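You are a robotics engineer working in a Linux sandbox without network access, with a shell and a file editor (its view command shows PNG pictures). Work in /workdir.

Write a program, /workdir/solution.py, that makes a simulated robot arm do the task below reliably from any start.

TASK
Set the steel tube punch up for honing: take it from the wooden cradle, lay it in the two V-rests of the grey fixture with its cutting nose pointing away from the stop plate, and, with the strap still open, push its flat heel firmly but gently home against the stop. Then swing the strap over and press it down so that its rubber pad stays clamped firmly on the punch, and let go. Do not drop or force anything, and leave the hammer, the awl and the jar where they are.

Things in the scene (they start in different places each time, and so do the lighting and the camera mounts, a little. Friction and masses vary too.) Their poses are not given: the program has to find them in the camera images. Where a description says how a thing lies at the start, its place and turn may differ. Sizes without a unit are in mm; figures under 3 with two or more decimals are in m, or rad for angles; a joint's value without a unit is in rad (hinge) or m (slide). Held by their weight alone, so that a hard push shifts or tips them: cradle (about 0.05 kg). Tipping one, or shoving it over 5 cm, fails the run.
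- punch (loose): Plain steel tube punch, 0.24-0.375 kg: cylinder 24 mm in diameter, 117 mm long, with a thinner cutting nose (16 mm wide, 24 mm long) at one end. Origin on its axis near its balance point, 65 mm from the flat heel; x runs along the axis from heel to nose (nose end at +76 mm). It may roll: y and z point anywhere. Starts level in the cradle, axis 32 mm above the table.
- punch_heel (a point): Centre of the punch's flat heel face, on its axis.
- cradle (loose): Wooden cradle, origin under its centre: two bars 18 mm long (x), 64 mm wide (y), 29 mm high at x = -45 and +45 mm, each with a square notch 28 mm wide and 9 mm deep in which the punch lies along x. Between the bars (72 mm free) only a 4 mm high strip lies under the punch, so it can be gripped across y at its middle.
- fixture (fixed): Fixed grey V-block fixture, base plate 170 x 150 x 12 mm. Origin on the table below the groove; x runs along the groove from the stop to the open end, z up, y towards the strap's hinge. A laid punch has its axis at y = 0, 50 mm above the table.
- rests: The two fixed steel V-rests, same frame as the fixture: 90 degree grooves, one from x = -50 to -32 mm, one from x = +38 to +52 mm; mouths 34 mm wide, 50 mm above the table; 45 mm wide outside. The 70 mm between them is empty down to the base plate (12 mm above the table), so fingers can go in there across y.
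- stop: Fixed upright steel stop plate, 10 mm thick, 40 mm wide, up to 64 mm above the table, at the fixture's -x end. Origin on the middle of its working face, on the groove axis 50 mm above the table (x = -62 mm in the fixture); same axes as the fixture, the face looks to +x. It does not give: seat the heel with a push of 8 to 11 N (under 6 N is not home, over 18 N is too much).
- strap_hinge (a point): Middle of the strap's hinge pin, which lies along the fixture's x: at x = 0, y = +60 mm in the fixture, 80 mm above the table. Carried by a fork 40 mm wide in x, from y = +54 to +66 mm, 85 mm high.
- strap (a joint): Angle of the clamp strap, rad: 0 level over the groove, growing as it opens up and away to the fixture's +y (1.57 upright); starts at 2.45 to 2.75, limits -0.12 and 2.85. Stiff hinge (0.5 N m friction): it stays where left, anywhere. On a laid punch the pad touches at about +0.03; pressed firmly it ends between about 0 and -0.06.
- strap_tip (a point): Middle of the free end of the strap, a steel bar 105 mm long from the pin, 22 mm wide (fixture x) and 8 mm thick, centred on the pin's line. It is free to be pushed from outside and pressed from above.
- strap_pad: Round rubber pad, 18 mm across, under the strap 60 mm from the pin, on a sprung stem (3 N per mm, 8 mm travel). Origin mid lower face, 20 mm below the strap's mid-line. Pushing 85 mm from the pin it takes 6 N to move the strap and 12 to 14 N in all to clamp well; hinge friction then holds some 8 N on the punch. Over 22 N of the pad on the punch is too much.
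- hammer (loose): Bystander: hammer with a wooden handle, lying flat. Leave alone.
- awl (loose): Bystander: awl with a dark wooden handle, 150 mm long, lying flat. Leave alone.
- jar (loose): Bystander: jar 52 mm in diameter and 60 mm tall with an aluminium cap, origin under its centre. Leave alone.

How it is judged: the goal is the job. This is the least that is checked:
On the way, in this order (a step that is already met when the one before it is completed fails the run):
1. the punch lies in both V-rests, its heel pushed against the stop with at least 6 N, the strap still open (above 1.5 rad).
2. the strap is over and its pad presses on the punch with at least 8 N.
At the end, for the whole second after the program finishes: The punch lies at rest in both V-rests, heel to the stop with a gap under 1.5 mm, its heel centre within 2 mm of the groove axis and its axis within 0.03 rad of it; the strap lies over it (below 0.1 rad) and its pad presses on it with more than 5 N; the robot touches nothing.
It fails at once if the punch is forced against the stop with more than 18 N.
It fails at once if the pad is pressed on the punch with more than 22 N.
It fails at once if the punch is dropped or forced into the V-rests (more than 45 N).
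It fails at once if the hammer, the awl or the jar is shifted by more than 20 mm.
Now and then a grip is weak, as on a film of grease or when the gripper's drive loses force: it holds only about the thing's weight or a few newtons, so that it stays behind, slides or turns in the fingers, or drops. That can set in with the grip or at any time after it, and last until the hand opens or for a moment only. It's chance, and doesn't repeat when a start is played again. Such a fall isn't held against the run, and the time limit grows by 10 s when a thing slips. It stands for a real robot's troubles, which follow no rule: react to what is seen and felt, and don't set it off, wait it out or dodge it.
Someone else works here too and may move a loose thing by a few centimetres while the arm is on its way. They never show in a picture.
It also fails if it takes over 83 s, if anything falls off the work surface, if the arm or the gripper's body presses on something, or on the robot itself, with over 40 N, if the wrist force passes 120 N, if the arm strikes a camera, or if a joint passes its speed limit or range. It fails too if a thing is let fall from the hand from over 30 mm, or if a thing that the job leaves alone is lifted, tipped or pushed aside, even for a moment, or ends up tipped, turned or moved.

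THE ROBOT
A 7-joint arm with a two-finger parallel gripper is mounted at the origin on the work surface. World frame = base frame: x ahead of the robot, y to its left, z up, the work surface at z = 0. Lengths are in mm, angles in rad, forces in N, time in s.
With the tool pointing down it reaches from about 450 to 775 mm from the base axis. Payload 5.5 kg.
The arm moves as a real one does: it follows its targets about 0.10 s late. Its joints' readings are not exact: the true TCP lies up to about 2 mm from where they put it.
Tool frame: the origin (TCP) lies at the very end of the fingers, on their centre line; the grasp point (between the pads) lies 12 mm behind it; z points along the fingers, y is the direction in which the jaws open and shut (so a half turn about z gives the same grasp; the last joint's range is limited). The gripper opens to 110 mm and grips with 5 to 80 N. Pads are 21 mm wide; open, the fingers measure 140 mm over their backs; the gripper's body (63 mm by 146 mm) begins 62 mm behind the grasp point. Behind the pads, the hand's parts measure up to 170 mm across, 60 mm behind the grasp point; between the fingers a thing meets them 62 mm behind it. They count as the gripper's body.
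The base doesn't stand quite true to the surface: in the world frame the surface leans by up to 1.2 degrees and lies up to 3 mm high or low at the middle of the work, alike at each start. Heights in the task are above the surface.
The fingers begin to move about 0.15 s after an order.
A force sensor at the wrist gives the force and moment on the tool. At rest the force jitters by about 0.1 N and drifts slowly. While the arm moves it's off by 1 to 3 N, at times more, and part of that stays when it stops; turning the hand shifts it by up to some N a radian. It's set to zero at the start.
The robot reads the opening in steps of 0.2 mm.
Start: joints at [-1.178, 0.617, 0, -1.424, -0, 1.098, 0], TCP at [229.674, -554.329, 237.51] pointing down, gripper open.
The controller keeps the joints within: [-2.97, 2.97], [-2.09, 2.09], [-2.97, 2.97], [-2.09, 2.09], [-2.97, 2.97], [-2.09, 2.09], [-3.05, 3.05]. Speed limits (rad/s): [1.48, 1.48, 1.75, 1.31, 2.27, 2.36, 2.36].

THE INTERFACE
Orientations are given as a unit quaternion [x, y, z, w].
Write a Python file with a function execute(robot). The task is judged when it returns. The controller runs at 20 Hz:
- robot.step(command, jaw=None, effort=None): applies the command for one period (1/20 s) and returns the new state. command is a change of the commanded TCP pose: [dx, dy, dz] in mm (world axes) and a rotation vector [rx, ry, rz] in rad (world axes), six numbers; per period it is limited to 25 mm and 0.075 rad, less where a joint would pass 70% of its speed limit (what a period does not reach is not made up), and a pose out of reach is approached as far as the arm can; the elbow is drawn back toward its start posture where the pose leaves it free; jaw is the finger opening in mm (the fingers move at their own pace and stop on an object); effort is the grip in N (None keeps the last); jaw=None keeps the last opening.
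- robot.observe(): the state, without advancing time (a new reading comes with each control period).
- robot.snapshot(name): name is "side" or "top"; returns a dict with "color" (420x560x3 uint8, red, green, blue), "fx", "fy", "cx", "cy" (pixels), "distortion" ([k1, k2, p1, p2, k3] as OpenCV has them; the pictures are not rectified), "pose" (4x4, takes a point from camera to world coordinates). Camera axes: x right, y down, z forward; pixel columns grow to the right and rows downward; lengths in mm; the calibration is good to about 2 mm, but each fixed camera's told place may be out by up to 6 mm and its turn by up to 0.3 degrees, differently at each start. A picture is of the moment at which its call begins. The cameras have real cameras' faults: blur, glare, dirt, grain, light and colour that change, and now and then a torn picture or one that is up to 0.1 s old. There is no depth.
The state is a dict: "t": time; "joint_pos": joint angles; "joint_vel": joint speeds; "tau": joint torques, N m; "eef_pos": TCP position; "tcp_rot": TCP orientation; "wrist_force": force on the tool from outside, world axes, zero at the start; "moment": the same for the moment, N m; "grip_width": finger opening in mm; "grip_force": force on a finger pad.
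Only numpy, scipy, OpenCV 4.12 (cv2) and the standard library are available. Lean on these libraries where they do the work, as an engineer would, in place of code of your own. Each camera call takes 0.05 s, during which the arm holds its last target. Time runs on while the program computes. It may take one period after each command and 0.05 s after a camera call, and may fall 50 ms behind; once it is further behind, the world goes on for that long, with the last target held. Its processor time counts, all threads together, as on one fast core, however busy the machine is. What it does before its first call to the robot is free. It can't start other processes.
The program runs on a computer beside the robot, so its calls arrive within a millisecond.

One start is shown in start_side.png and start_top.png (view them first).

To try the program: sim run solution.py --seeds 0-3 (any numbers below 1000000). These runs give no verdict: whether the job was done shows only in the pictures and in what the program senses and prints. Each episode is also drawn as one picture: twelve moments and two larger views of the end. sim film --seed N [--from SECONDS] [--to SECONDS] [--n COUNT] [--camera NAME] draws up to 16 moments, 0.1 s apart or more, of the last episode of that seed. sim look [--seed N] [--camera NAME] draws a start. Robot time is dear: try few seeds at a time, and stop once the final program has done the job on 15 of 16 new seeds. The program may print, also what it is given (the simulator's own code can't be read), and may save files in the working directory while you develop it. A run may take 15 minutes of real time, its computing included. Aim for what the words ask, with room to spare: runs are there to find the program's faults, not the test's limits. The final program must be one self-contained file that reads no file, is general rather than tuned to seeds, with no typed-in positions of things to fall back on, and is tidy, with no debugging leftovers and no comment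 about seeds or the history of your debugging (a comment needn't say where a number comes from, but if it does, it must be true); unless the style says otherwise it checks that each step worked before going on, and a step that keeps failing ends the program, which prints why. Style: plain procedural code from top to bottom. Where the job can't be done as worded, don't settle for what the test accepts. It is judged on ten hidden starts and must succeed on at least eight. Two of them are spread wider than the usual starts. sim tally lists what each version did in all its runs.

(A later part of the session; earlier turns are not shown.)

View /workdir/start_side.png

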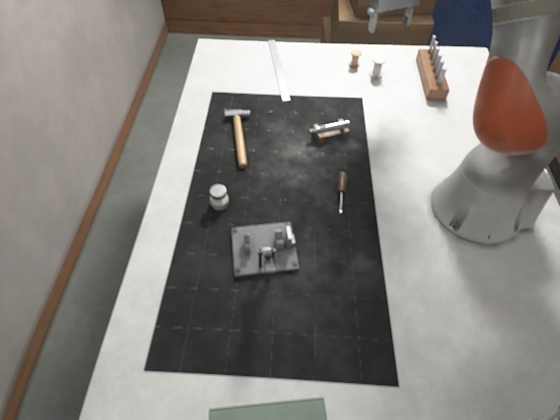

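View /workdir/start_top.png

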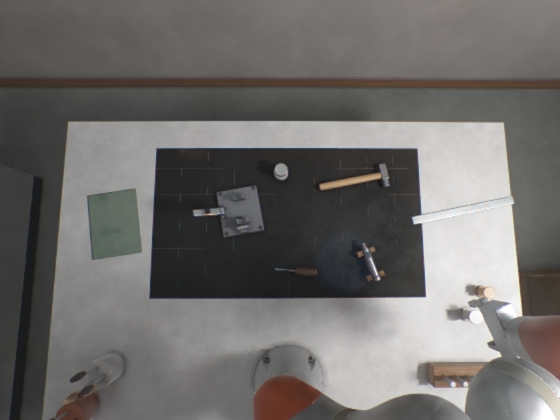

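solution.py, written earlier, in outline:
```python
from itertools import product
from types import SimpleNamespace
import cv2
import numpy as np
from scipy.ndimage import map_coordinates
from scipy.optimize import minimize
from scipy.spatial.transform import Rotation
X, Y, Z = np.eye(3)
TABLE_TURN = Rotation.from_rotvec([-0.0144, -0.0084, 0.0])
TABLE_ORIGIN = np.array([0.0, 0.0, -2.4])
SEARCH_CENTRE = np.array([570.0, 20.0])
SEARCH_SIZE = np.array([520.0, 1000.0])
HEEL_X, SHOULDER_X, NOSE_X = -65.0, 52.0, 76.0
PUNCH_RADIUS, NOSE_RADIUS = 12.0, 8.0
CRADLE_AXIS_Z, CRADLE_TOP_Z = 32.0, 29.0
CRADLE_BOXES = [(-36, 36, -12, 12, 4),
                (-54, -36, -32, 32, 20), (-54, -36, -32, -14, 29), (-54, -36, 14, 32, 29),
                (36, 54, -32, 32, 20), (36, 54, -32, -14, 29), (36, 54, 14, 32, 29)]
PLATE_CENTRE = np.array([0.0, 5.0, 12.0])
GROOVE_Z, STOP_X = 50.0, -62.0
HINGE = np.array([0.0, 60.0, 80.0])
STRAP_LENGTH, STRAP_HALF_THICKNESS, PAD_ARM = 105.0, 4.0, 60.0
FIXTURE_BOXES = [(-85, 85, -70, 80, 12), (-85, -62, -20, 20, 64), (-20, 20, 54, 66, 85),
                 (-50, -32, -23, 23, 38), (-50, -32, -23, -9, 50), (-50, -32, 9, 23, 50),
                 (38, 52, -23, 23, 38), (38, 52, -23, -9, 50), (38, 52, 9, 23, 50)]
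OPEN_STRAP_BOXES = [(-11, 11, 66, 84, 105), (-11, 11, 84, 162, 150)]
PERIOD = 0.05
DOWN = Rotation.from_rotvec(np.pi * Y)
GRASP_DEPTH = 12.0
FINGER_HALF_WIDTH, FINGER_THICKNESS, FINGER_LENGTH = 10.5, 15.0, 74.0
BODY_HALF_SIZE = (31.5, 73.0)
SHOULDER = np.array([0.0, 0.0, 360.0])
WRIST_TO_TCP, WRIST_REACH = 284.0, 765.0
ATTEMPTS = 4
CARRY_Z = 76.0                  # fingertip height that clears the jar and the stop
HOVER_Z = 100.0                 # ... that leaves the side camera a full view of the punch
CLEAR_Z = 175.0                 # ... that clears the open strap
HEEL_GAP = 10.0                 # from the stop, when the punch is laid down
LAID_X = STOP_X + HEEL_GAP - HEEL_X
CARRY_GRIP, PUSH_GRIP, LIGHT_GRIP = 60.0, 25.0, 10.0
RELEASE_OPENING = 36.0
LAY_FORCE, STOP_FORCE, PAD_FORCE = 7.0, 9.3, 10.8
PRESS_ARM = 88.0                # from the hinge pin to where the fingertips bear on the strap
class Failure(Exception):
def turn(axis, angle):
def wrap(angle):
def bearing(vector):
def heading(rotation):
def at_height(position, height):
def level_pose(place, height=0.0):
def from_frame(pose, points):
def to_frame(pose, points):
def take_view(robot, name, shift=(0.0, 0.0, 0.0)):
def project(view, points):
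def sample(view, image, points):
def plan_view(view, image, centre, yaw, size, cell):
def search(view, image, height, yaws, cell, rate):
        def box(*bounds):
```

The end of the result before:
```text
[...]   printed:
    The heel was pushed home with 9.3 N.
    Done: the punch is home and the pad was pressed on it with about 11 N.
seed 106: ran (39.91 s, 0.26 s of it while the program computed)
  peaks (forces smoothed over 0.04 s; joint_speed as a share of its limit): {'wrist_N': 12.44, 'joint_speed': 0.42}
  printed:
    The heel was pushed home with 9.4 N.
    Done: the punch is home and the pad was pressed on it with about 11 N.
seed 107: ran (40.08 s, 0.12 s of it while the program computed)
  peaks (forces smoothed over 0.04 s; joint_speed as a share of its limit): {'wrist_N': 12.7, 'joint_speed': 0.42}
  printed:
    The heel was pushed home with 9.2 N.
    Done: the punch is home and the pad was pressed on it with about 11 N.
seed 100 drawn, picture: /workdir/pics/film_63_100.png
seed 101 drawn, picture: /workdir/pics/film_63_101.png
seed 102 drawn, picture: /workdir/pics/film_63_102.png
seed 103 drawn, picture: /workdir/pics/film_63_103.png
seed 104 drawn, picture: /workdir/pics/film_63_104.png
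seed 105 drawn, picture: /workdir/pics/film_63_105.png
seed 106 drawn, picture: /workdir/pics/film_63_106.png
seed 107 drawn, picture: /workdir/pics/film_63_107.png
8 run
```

```bash
cd /workdir; sim run solution.py --seeds 108-115 | grep -v drawn; cat > dev/fin.py <<'E'
import glob,cv2,numpy as np,sys
for part,seeds in enumerate((range(100,108),range(108,116))):
    O=[]
    for s in seeds:
        im=cv2.imread(sorted(glob.glob('pics/film_*_%d.png'%s))[-1])
        a=cv2.resize(im[25:225,60:240],(360,400),interpolation=cv2.INTER_CUBIC)
        b=cv2.resize(im[675+50:675+450,720:1080],(540,600),interpolation=cv2.INTER_CUBIC)[:500]
        a=cv2.resize(a,(540,600),interpolation=cv2.INTER_CUBIC)[:500,40:-50];cv2.putText(a,str(s),(5,25),0,.9,(0,0,255),2);O.append(np.hstack([a,b[:,40:-50]]))
    cv2.imwrite('/tmp/e%d.png'%part,np.vstack([np.hstack(O[i:i+2]) for i in range(0,8,2)]))
E
python3 dev/fin.py
```

View /tmp/e0.png

View /tmp/e1.png

```text
seed 108: ran (40.45 s, 0.1 s of it while the program computed)
  peaks (forces smoothed over 0.04 s; joint_speed as a share of its limit): {'wrist_N': 12.4, 'joint_speed': 0.37}
  printed:
    The heel was pushed home with 9.6 N.
    Done: the punch is home and the pad was pressed on it with about 11 N.
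seed 109: ran (39.46 s, 0.16 s of it while the program computed)
  peaks (forces smoothed over 0.04 s; joint_speed as a share of its limit): {'wrist_N': 12.71, 'joint_speed': 0.41}
  printed:
    The heel was pushed home with 9.4 N.
    Done: the punch is home and the pad was pressed on it with about 11 N.
seed 110: ran (41.29 s, 0.24 s of it while the program computed)
  peaks (forces smoothed over 0.04 s; joint_speed as a share of its limit): {'wrist_N': 12.71, 'joint_speed': 0.4}
  printed:
    The heel was pushed home with 9.4 N.
    Done: the punch is home and the pad was pressed on it with about 11 N.
seed 111: ran (41.23 s, 0.28 s of it while the program computed)
  peaks (forces smoothed over 0.04 s; joint_speed as a share of its limit): {'wrist_N': 12.67, 'joint_speed': 0.63}
  printed:
    The heel was pushed home with 9.4 N.
    Done: the punch is home and the pad was pressed on it with about 11 N.
seed 112: ran (39.23 s, 0.23 s of it while the program computed)
  peaks (forces smoothed over 0.04 s; joint_speed as a share of its limit): {'wrist_N': 12.83, 'joint_speed': 0.52}
  printed:
    The heel was pushed home with 9.7 N.
    Done: the punch is home and the pad was pressed on it with about 11 N.
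seed 113: ran (39.73 s, 0.23 s of it while the program computed)
  peaks (forces smoothed over 0.04 s; joint_speed as a share of its limit): {'wrist_N': 12.6, 'joint_speed': 0.36}
  printed:
    The heel was pushed home with 9.6 N.
    Done: the punch is home and the pad was pressed on it with about 12 N.
seed 114: ran (39.98 s, 0.17 s of it while the program computed)
  peaks (forces smoothed over 0.04 s; joint_speed as a share of its limit): {'wrist_N': 12.3, 'joint_speed': 0.37}
  printed:
    The heel was pushed home with 9.5 N.
    Done: the punch is home and the pad was pressed on it with about 11 N.
seed 115: ran (41.18 s, 0.23 s of it while the program computed)
  peaks (forces smoothed over 0.04 s; joint_speed as a share of its limit): {'wrist_N': 12.4, 'joint_speed': 0.64}
  printed:
    The grip is weak; taking a fresh one.
    The heel was pushed home with 9.4 N.
    Done: the punch is home and the pad was pressed on it with about 11 N.
8 run
```

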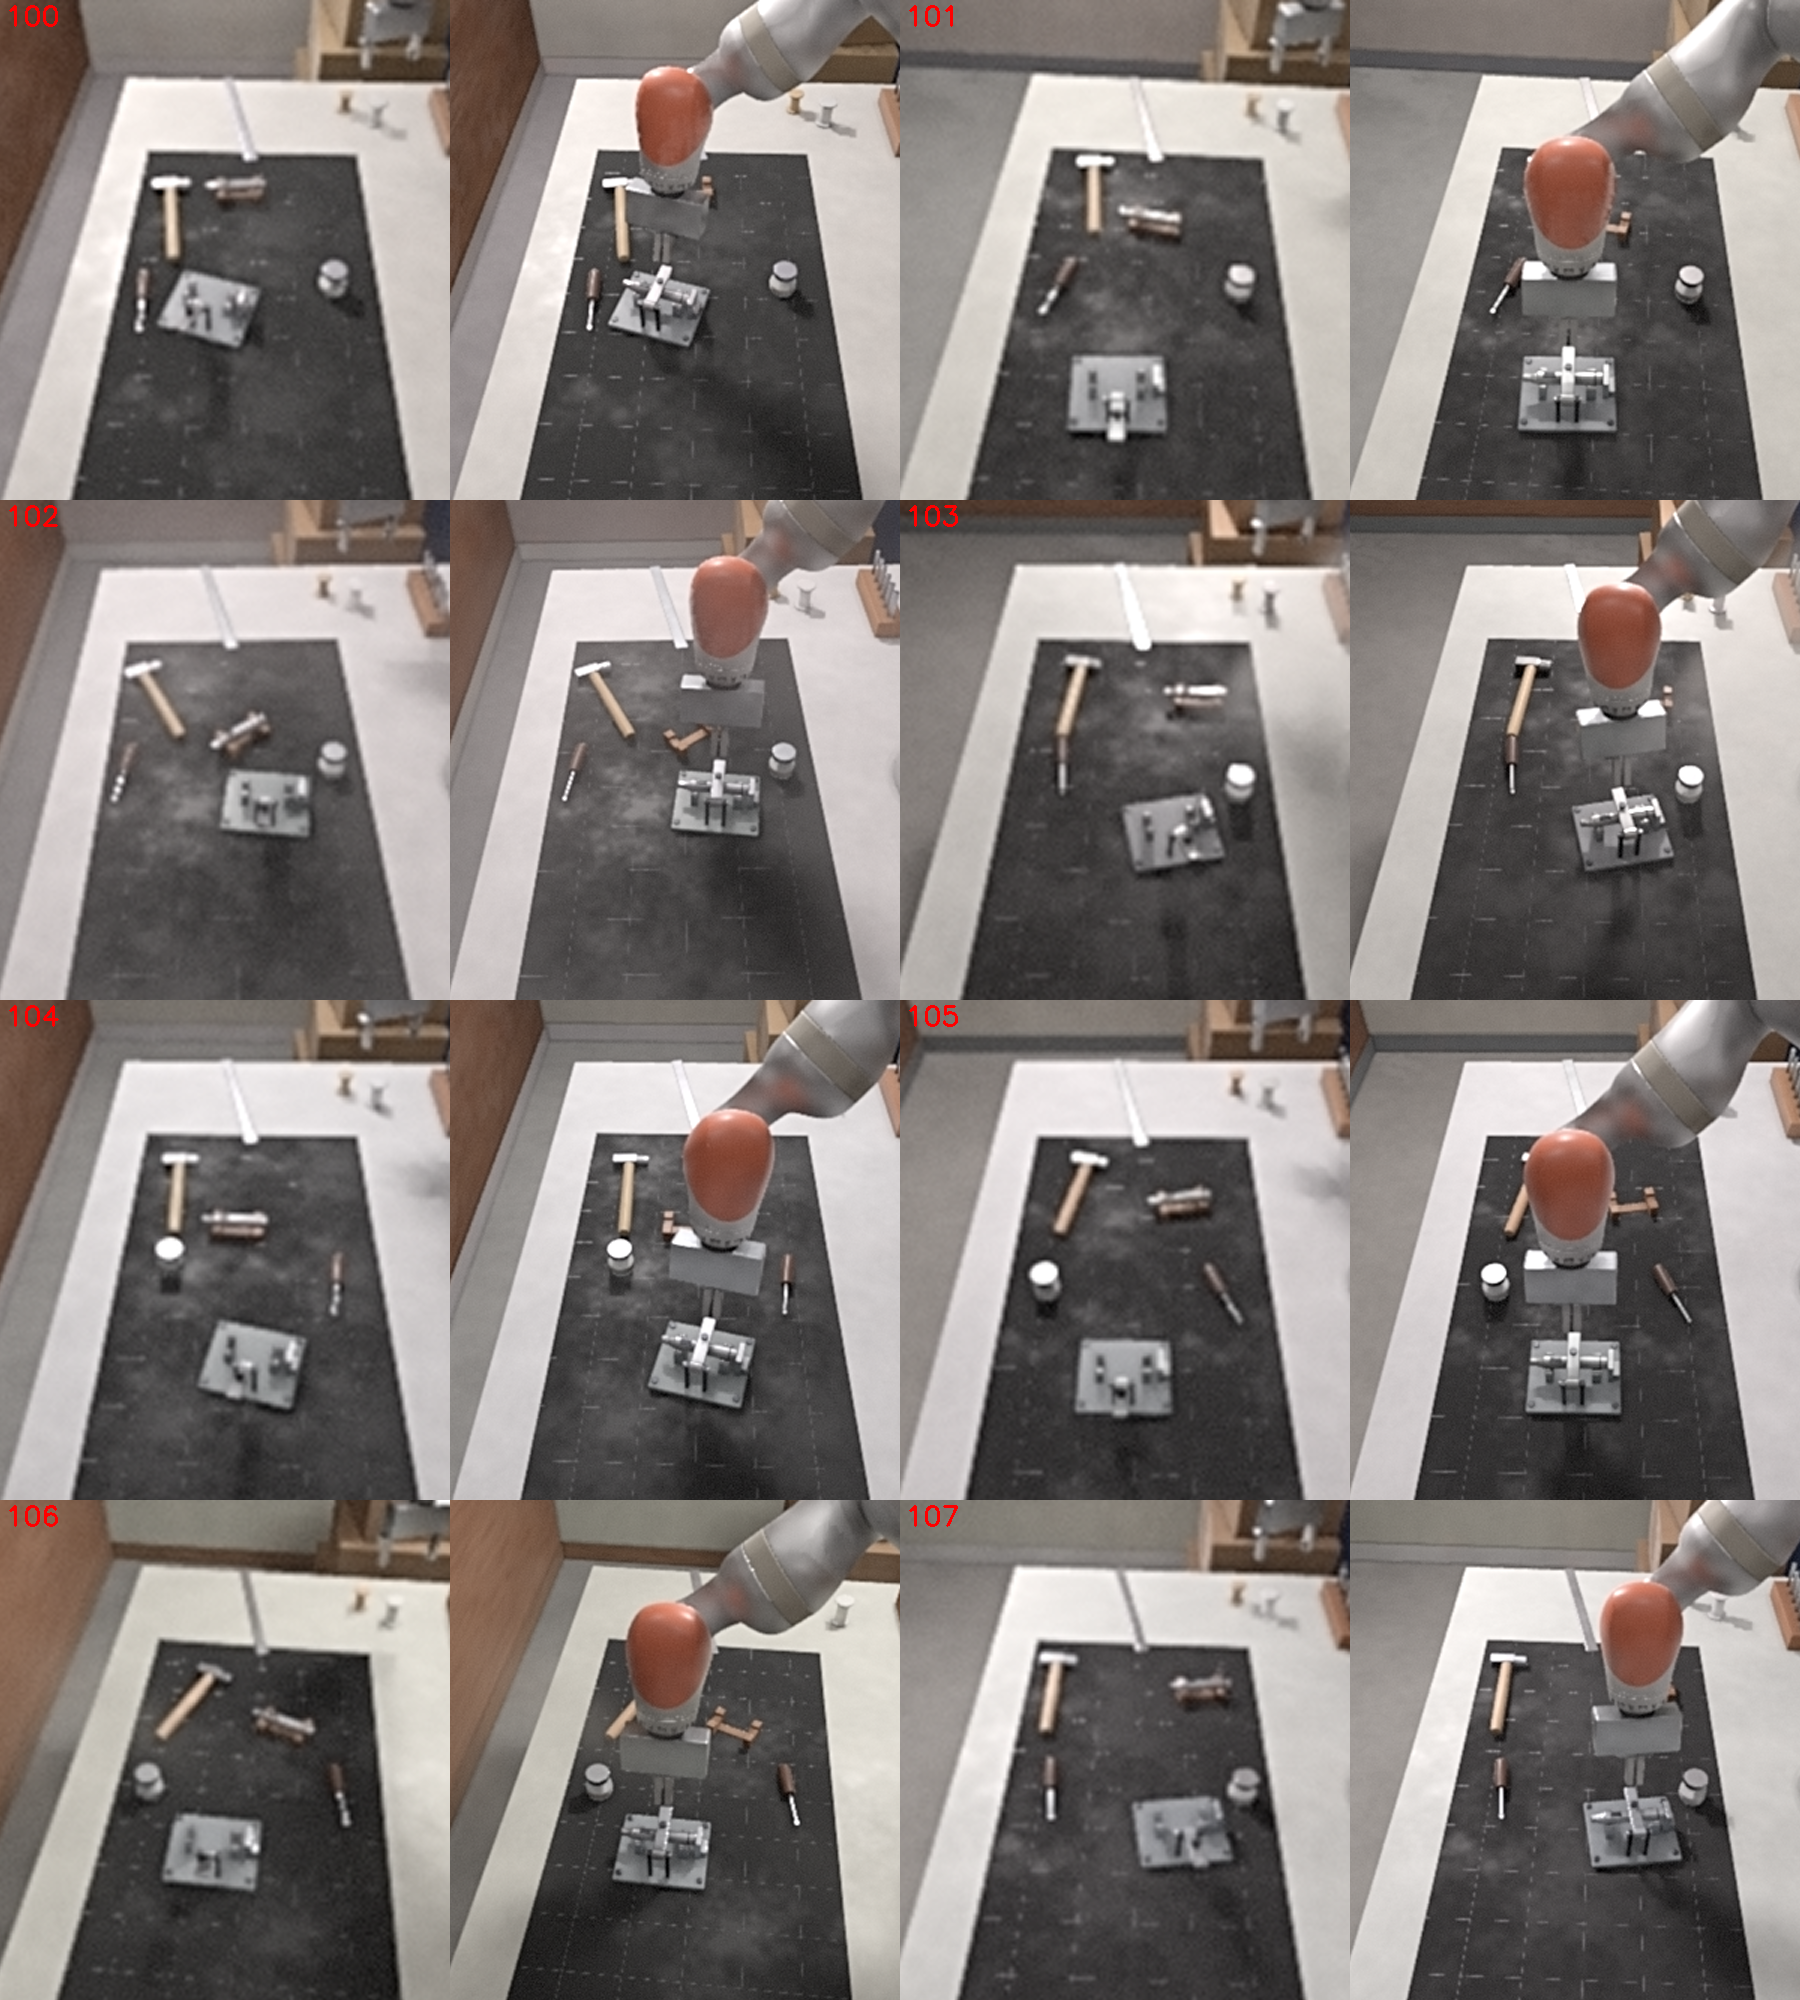

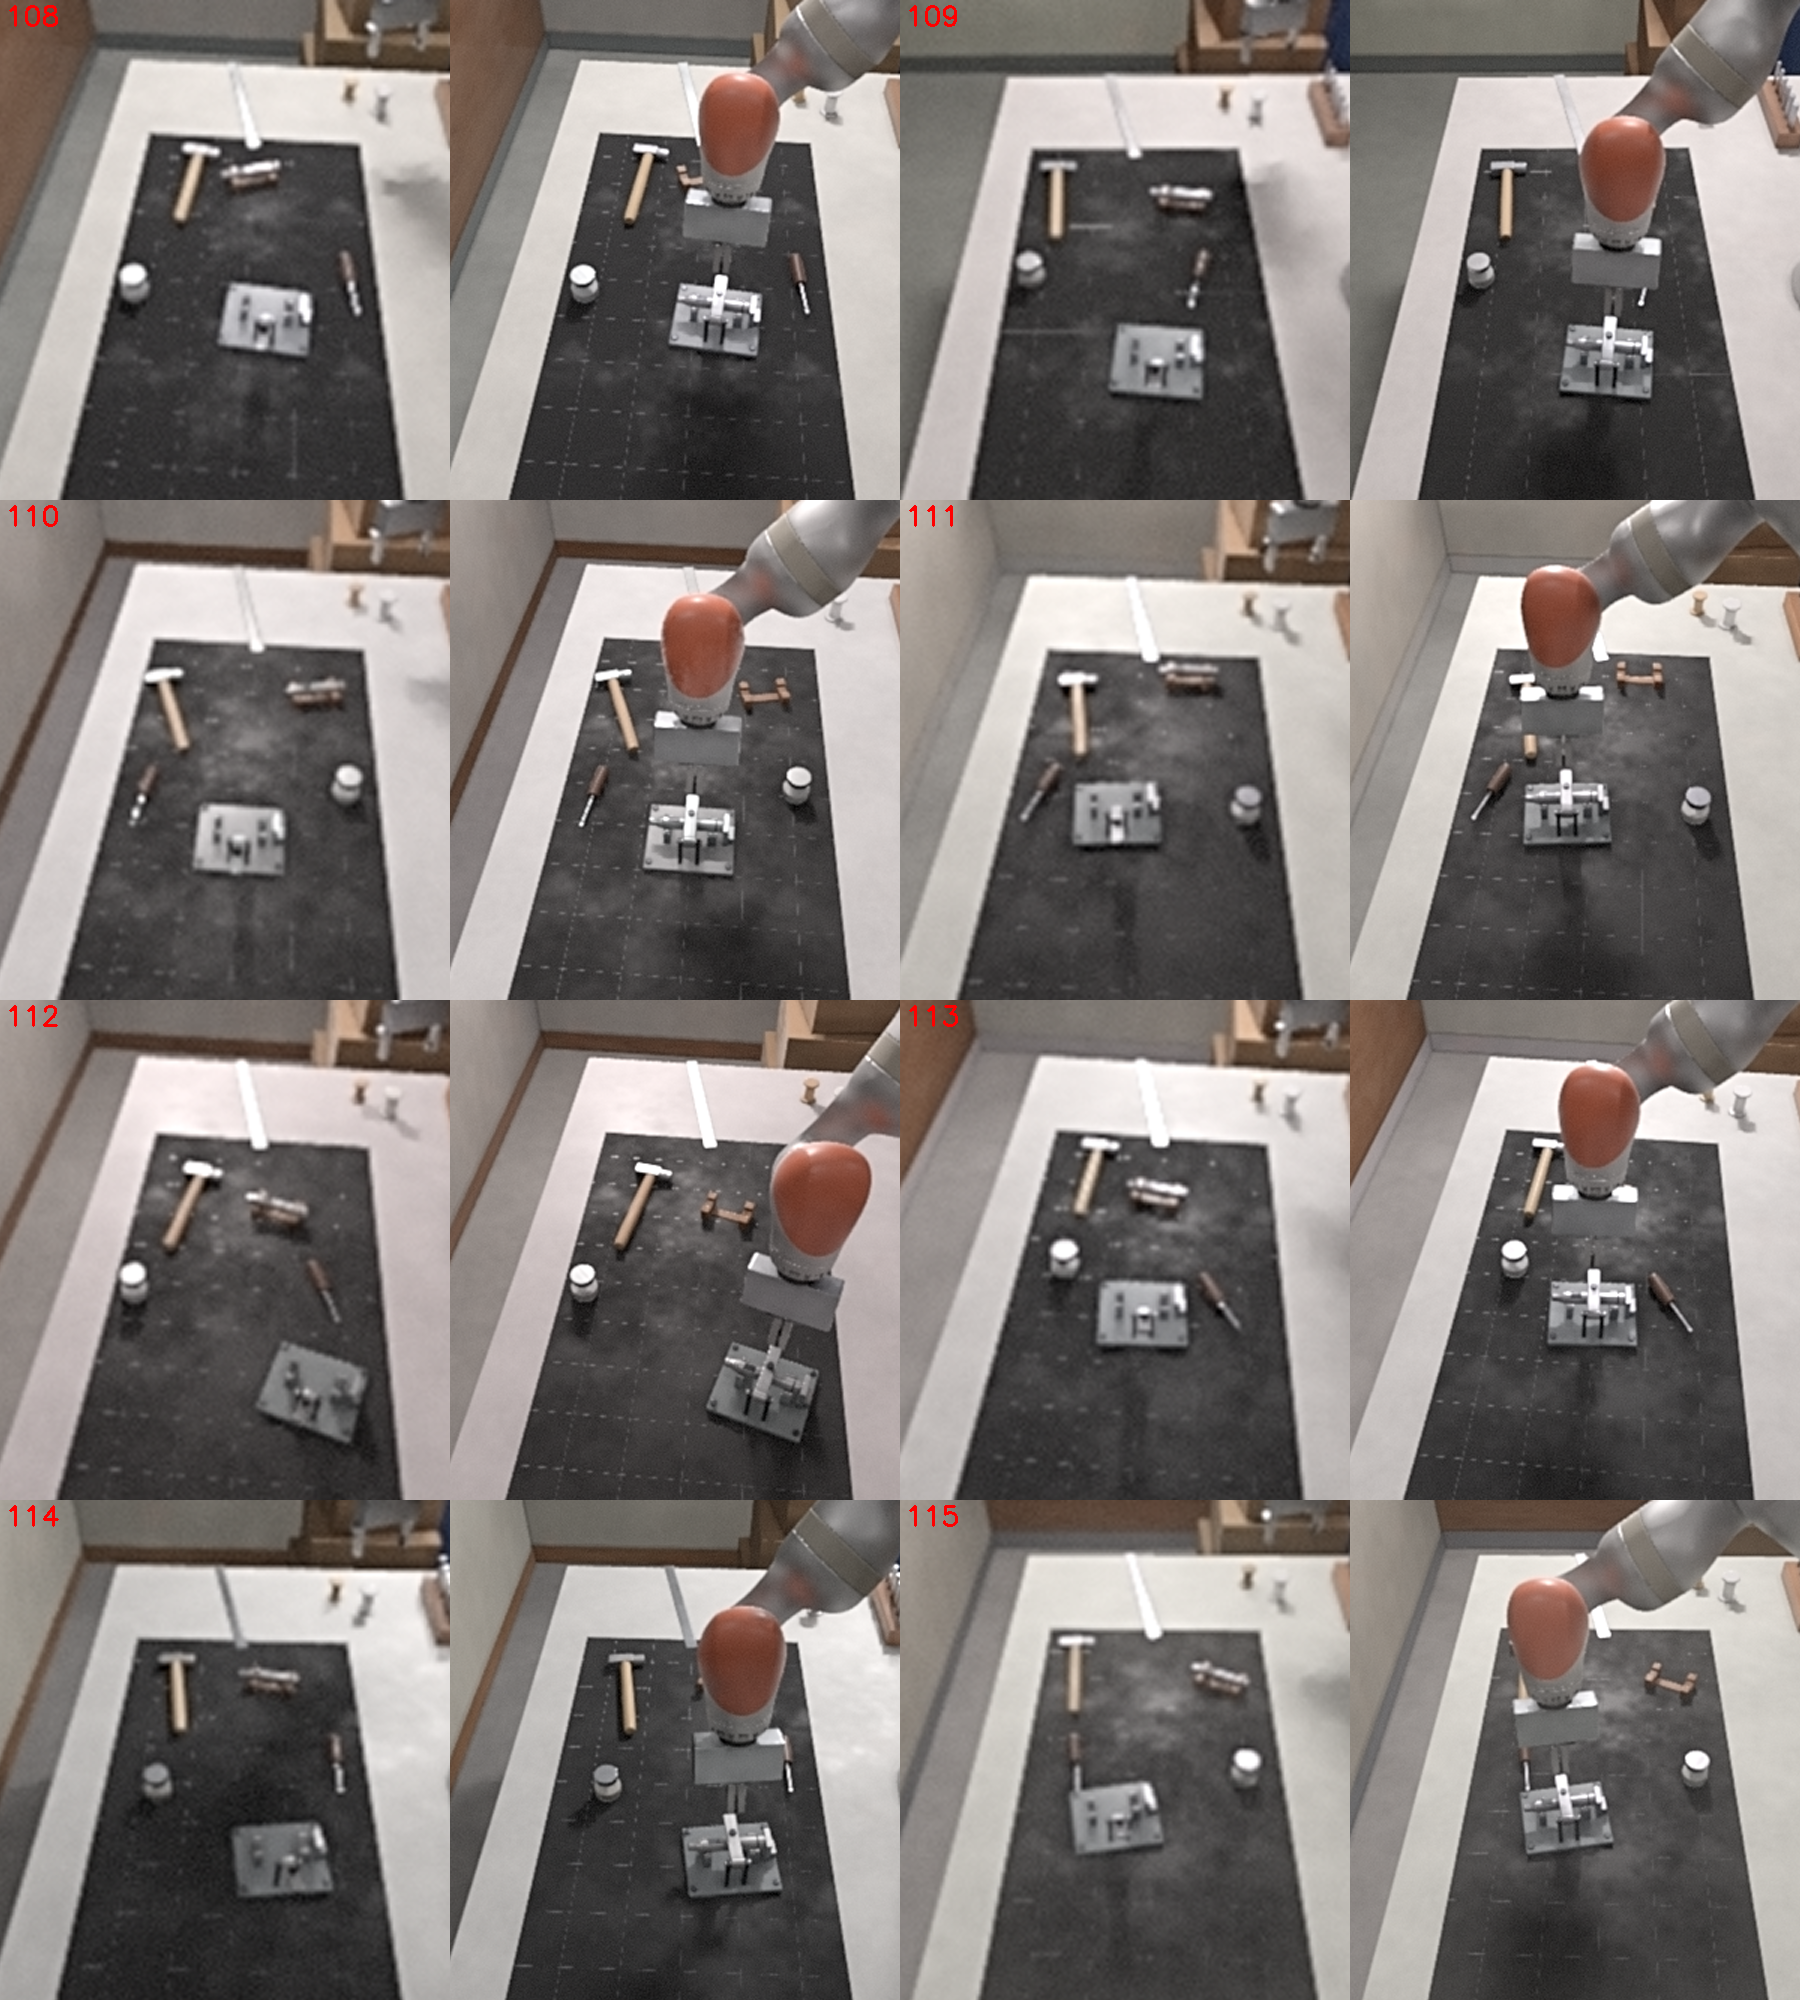

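```bash
cd /workdir; cat > dev/mock.py <<'E'
import sys;sys.path.insert(0,'.')
from solution import *
for lose in (None,60):
    class R:
        p=np.array([550.,0,76]);w=23.;low=99
        def observe(s):
            s.low=min(s.low,s.p[2]);held=s.w<25 and not(lose and s.low<lose)
            return dict(eef_pos=s.p.copy(),tcp_rot=DOWN.as_quat(),wrist_force=[0,0,max(0,10*(20-s.p[2]))*held],joint_pos=np.zeros(7),grip_width=s.w if held or s.w>25 else .5,grip_force=10*held)
        def step(s,c,jaw=None,effort=None):
            s.p=s.p+c[:3];s.w=jaw or s.w;return s.observe()
    r=R();arm=SimpleNamespace(robot=r);read(arm,r.observe());arm.position,arm.rotation=arm.tcp,arm.attitude
    let_go_and_rise(arm);print(lose,round(r.low,1),r.w,arm.tcp.round())
E
python3 dev/mock.py; python3 dev/fall.py 'drops/*' 1 | grep pkl; sim tally | tail -30
```

```text
None 18.7 36.0 [551.  -1. 175.]
60 59.5 36.0 [551.  -1. 175.]
drops/409096a.pkl 15 t 0.78 [ 8.91 -2.08 50.  ] [0. 0. 0.]
drops/409593a.pkl 14 t 0.71 [ 60.85 -83.45  12.  ] [0.03 0.   0.  ]
drops/413106a.pkl 18 t 0.73 [22.92 -0.43 50.  ] [0. 0. 0.]
drops/421854.pkl 14 t 0.75 [ 132.36 -183.24   12.  ] [0.26 0.   0.  ]
drops/433387a.pkl 16 t 0.77 [16.54 -0.15 50.  ] [-0.02  0.    0.  ]
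drops/435793.pkl 16 t 0.61 [22.69 -0.24 50.  ] [-0.02  0.    0.  ]
drops/436451a.pkl 14 t 0.65 [-34.82 -84.24  12.  ] [0.01 0.   0.  ]
version 1, dev/cap.py: 2 runs, on seeds 0-1; peak wrist force 0 N, highest fall 0 mm, largest shift of a thing to be left alone 0 mm
version 2, dev/cap.py: 18 runs, on seeds 2-19; peak wrist force 0 N, highest fall 0 mm, largest shift of a thing to be left alone 0 mm
version 3, dev/exp1.py: 1 runs, on seeds 0; peak wrist force 38 N, highest fall 0 mm, largest shift of a thing to be left alone 0 mm
version 4, dev/t.py: 1 runs, on seeds 0; peak wrist force 16 N, highest fall 0 mm, largest shift of a thing to be left alone 0 mm
version 5, dev/t.py: 4 runs, on seeds 1-4; peak wrist force 48 N, highest fall 0 mm, largest shift of a thing to be left alone 3 mm
version 6, dev/t.py: 6 runs, on seeds 5-10; peak wrist force 13 N, highest fall 0 mm, largest shift of a thing to be left alone 4 mm
version 7, dev/t.py: 6 runs, on seeds 11-16; peak wrist force 52 N, highest fall 53 mm, largest shift of a thing to be left alone 45 mm
version 8, dev/t.py: 6 runs, on seeds 12-14,17-19; peak wrist force 13 N, highest fall 61 mm, largest shift of a thing to be left alone 3 mm
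version 9, dev/t.py: 2 runs, on seeds 17-18; peak wrist force 13 N, highest fall 19 mm, largest shift of a thing to be left alone 3 mm
version 10, dev/t.py: 8 runs, on seeds 20-27; peak wrist force 15 N, highest fall 0 mm, largest shift of a thing to be left alone 3 mm
version 11, dev/t.py: 1 runs, on seeds 0; peak wrist force 13 N, highest fall 0 mm, largest shift of a thing to be left alone 0 mm
version 12, solution.py as it stands: 16 runs, on seeds 100-115; peak wrist force 13 N, highest fall 0 mm, largest shift of a thing to be left alone 4 mm
```

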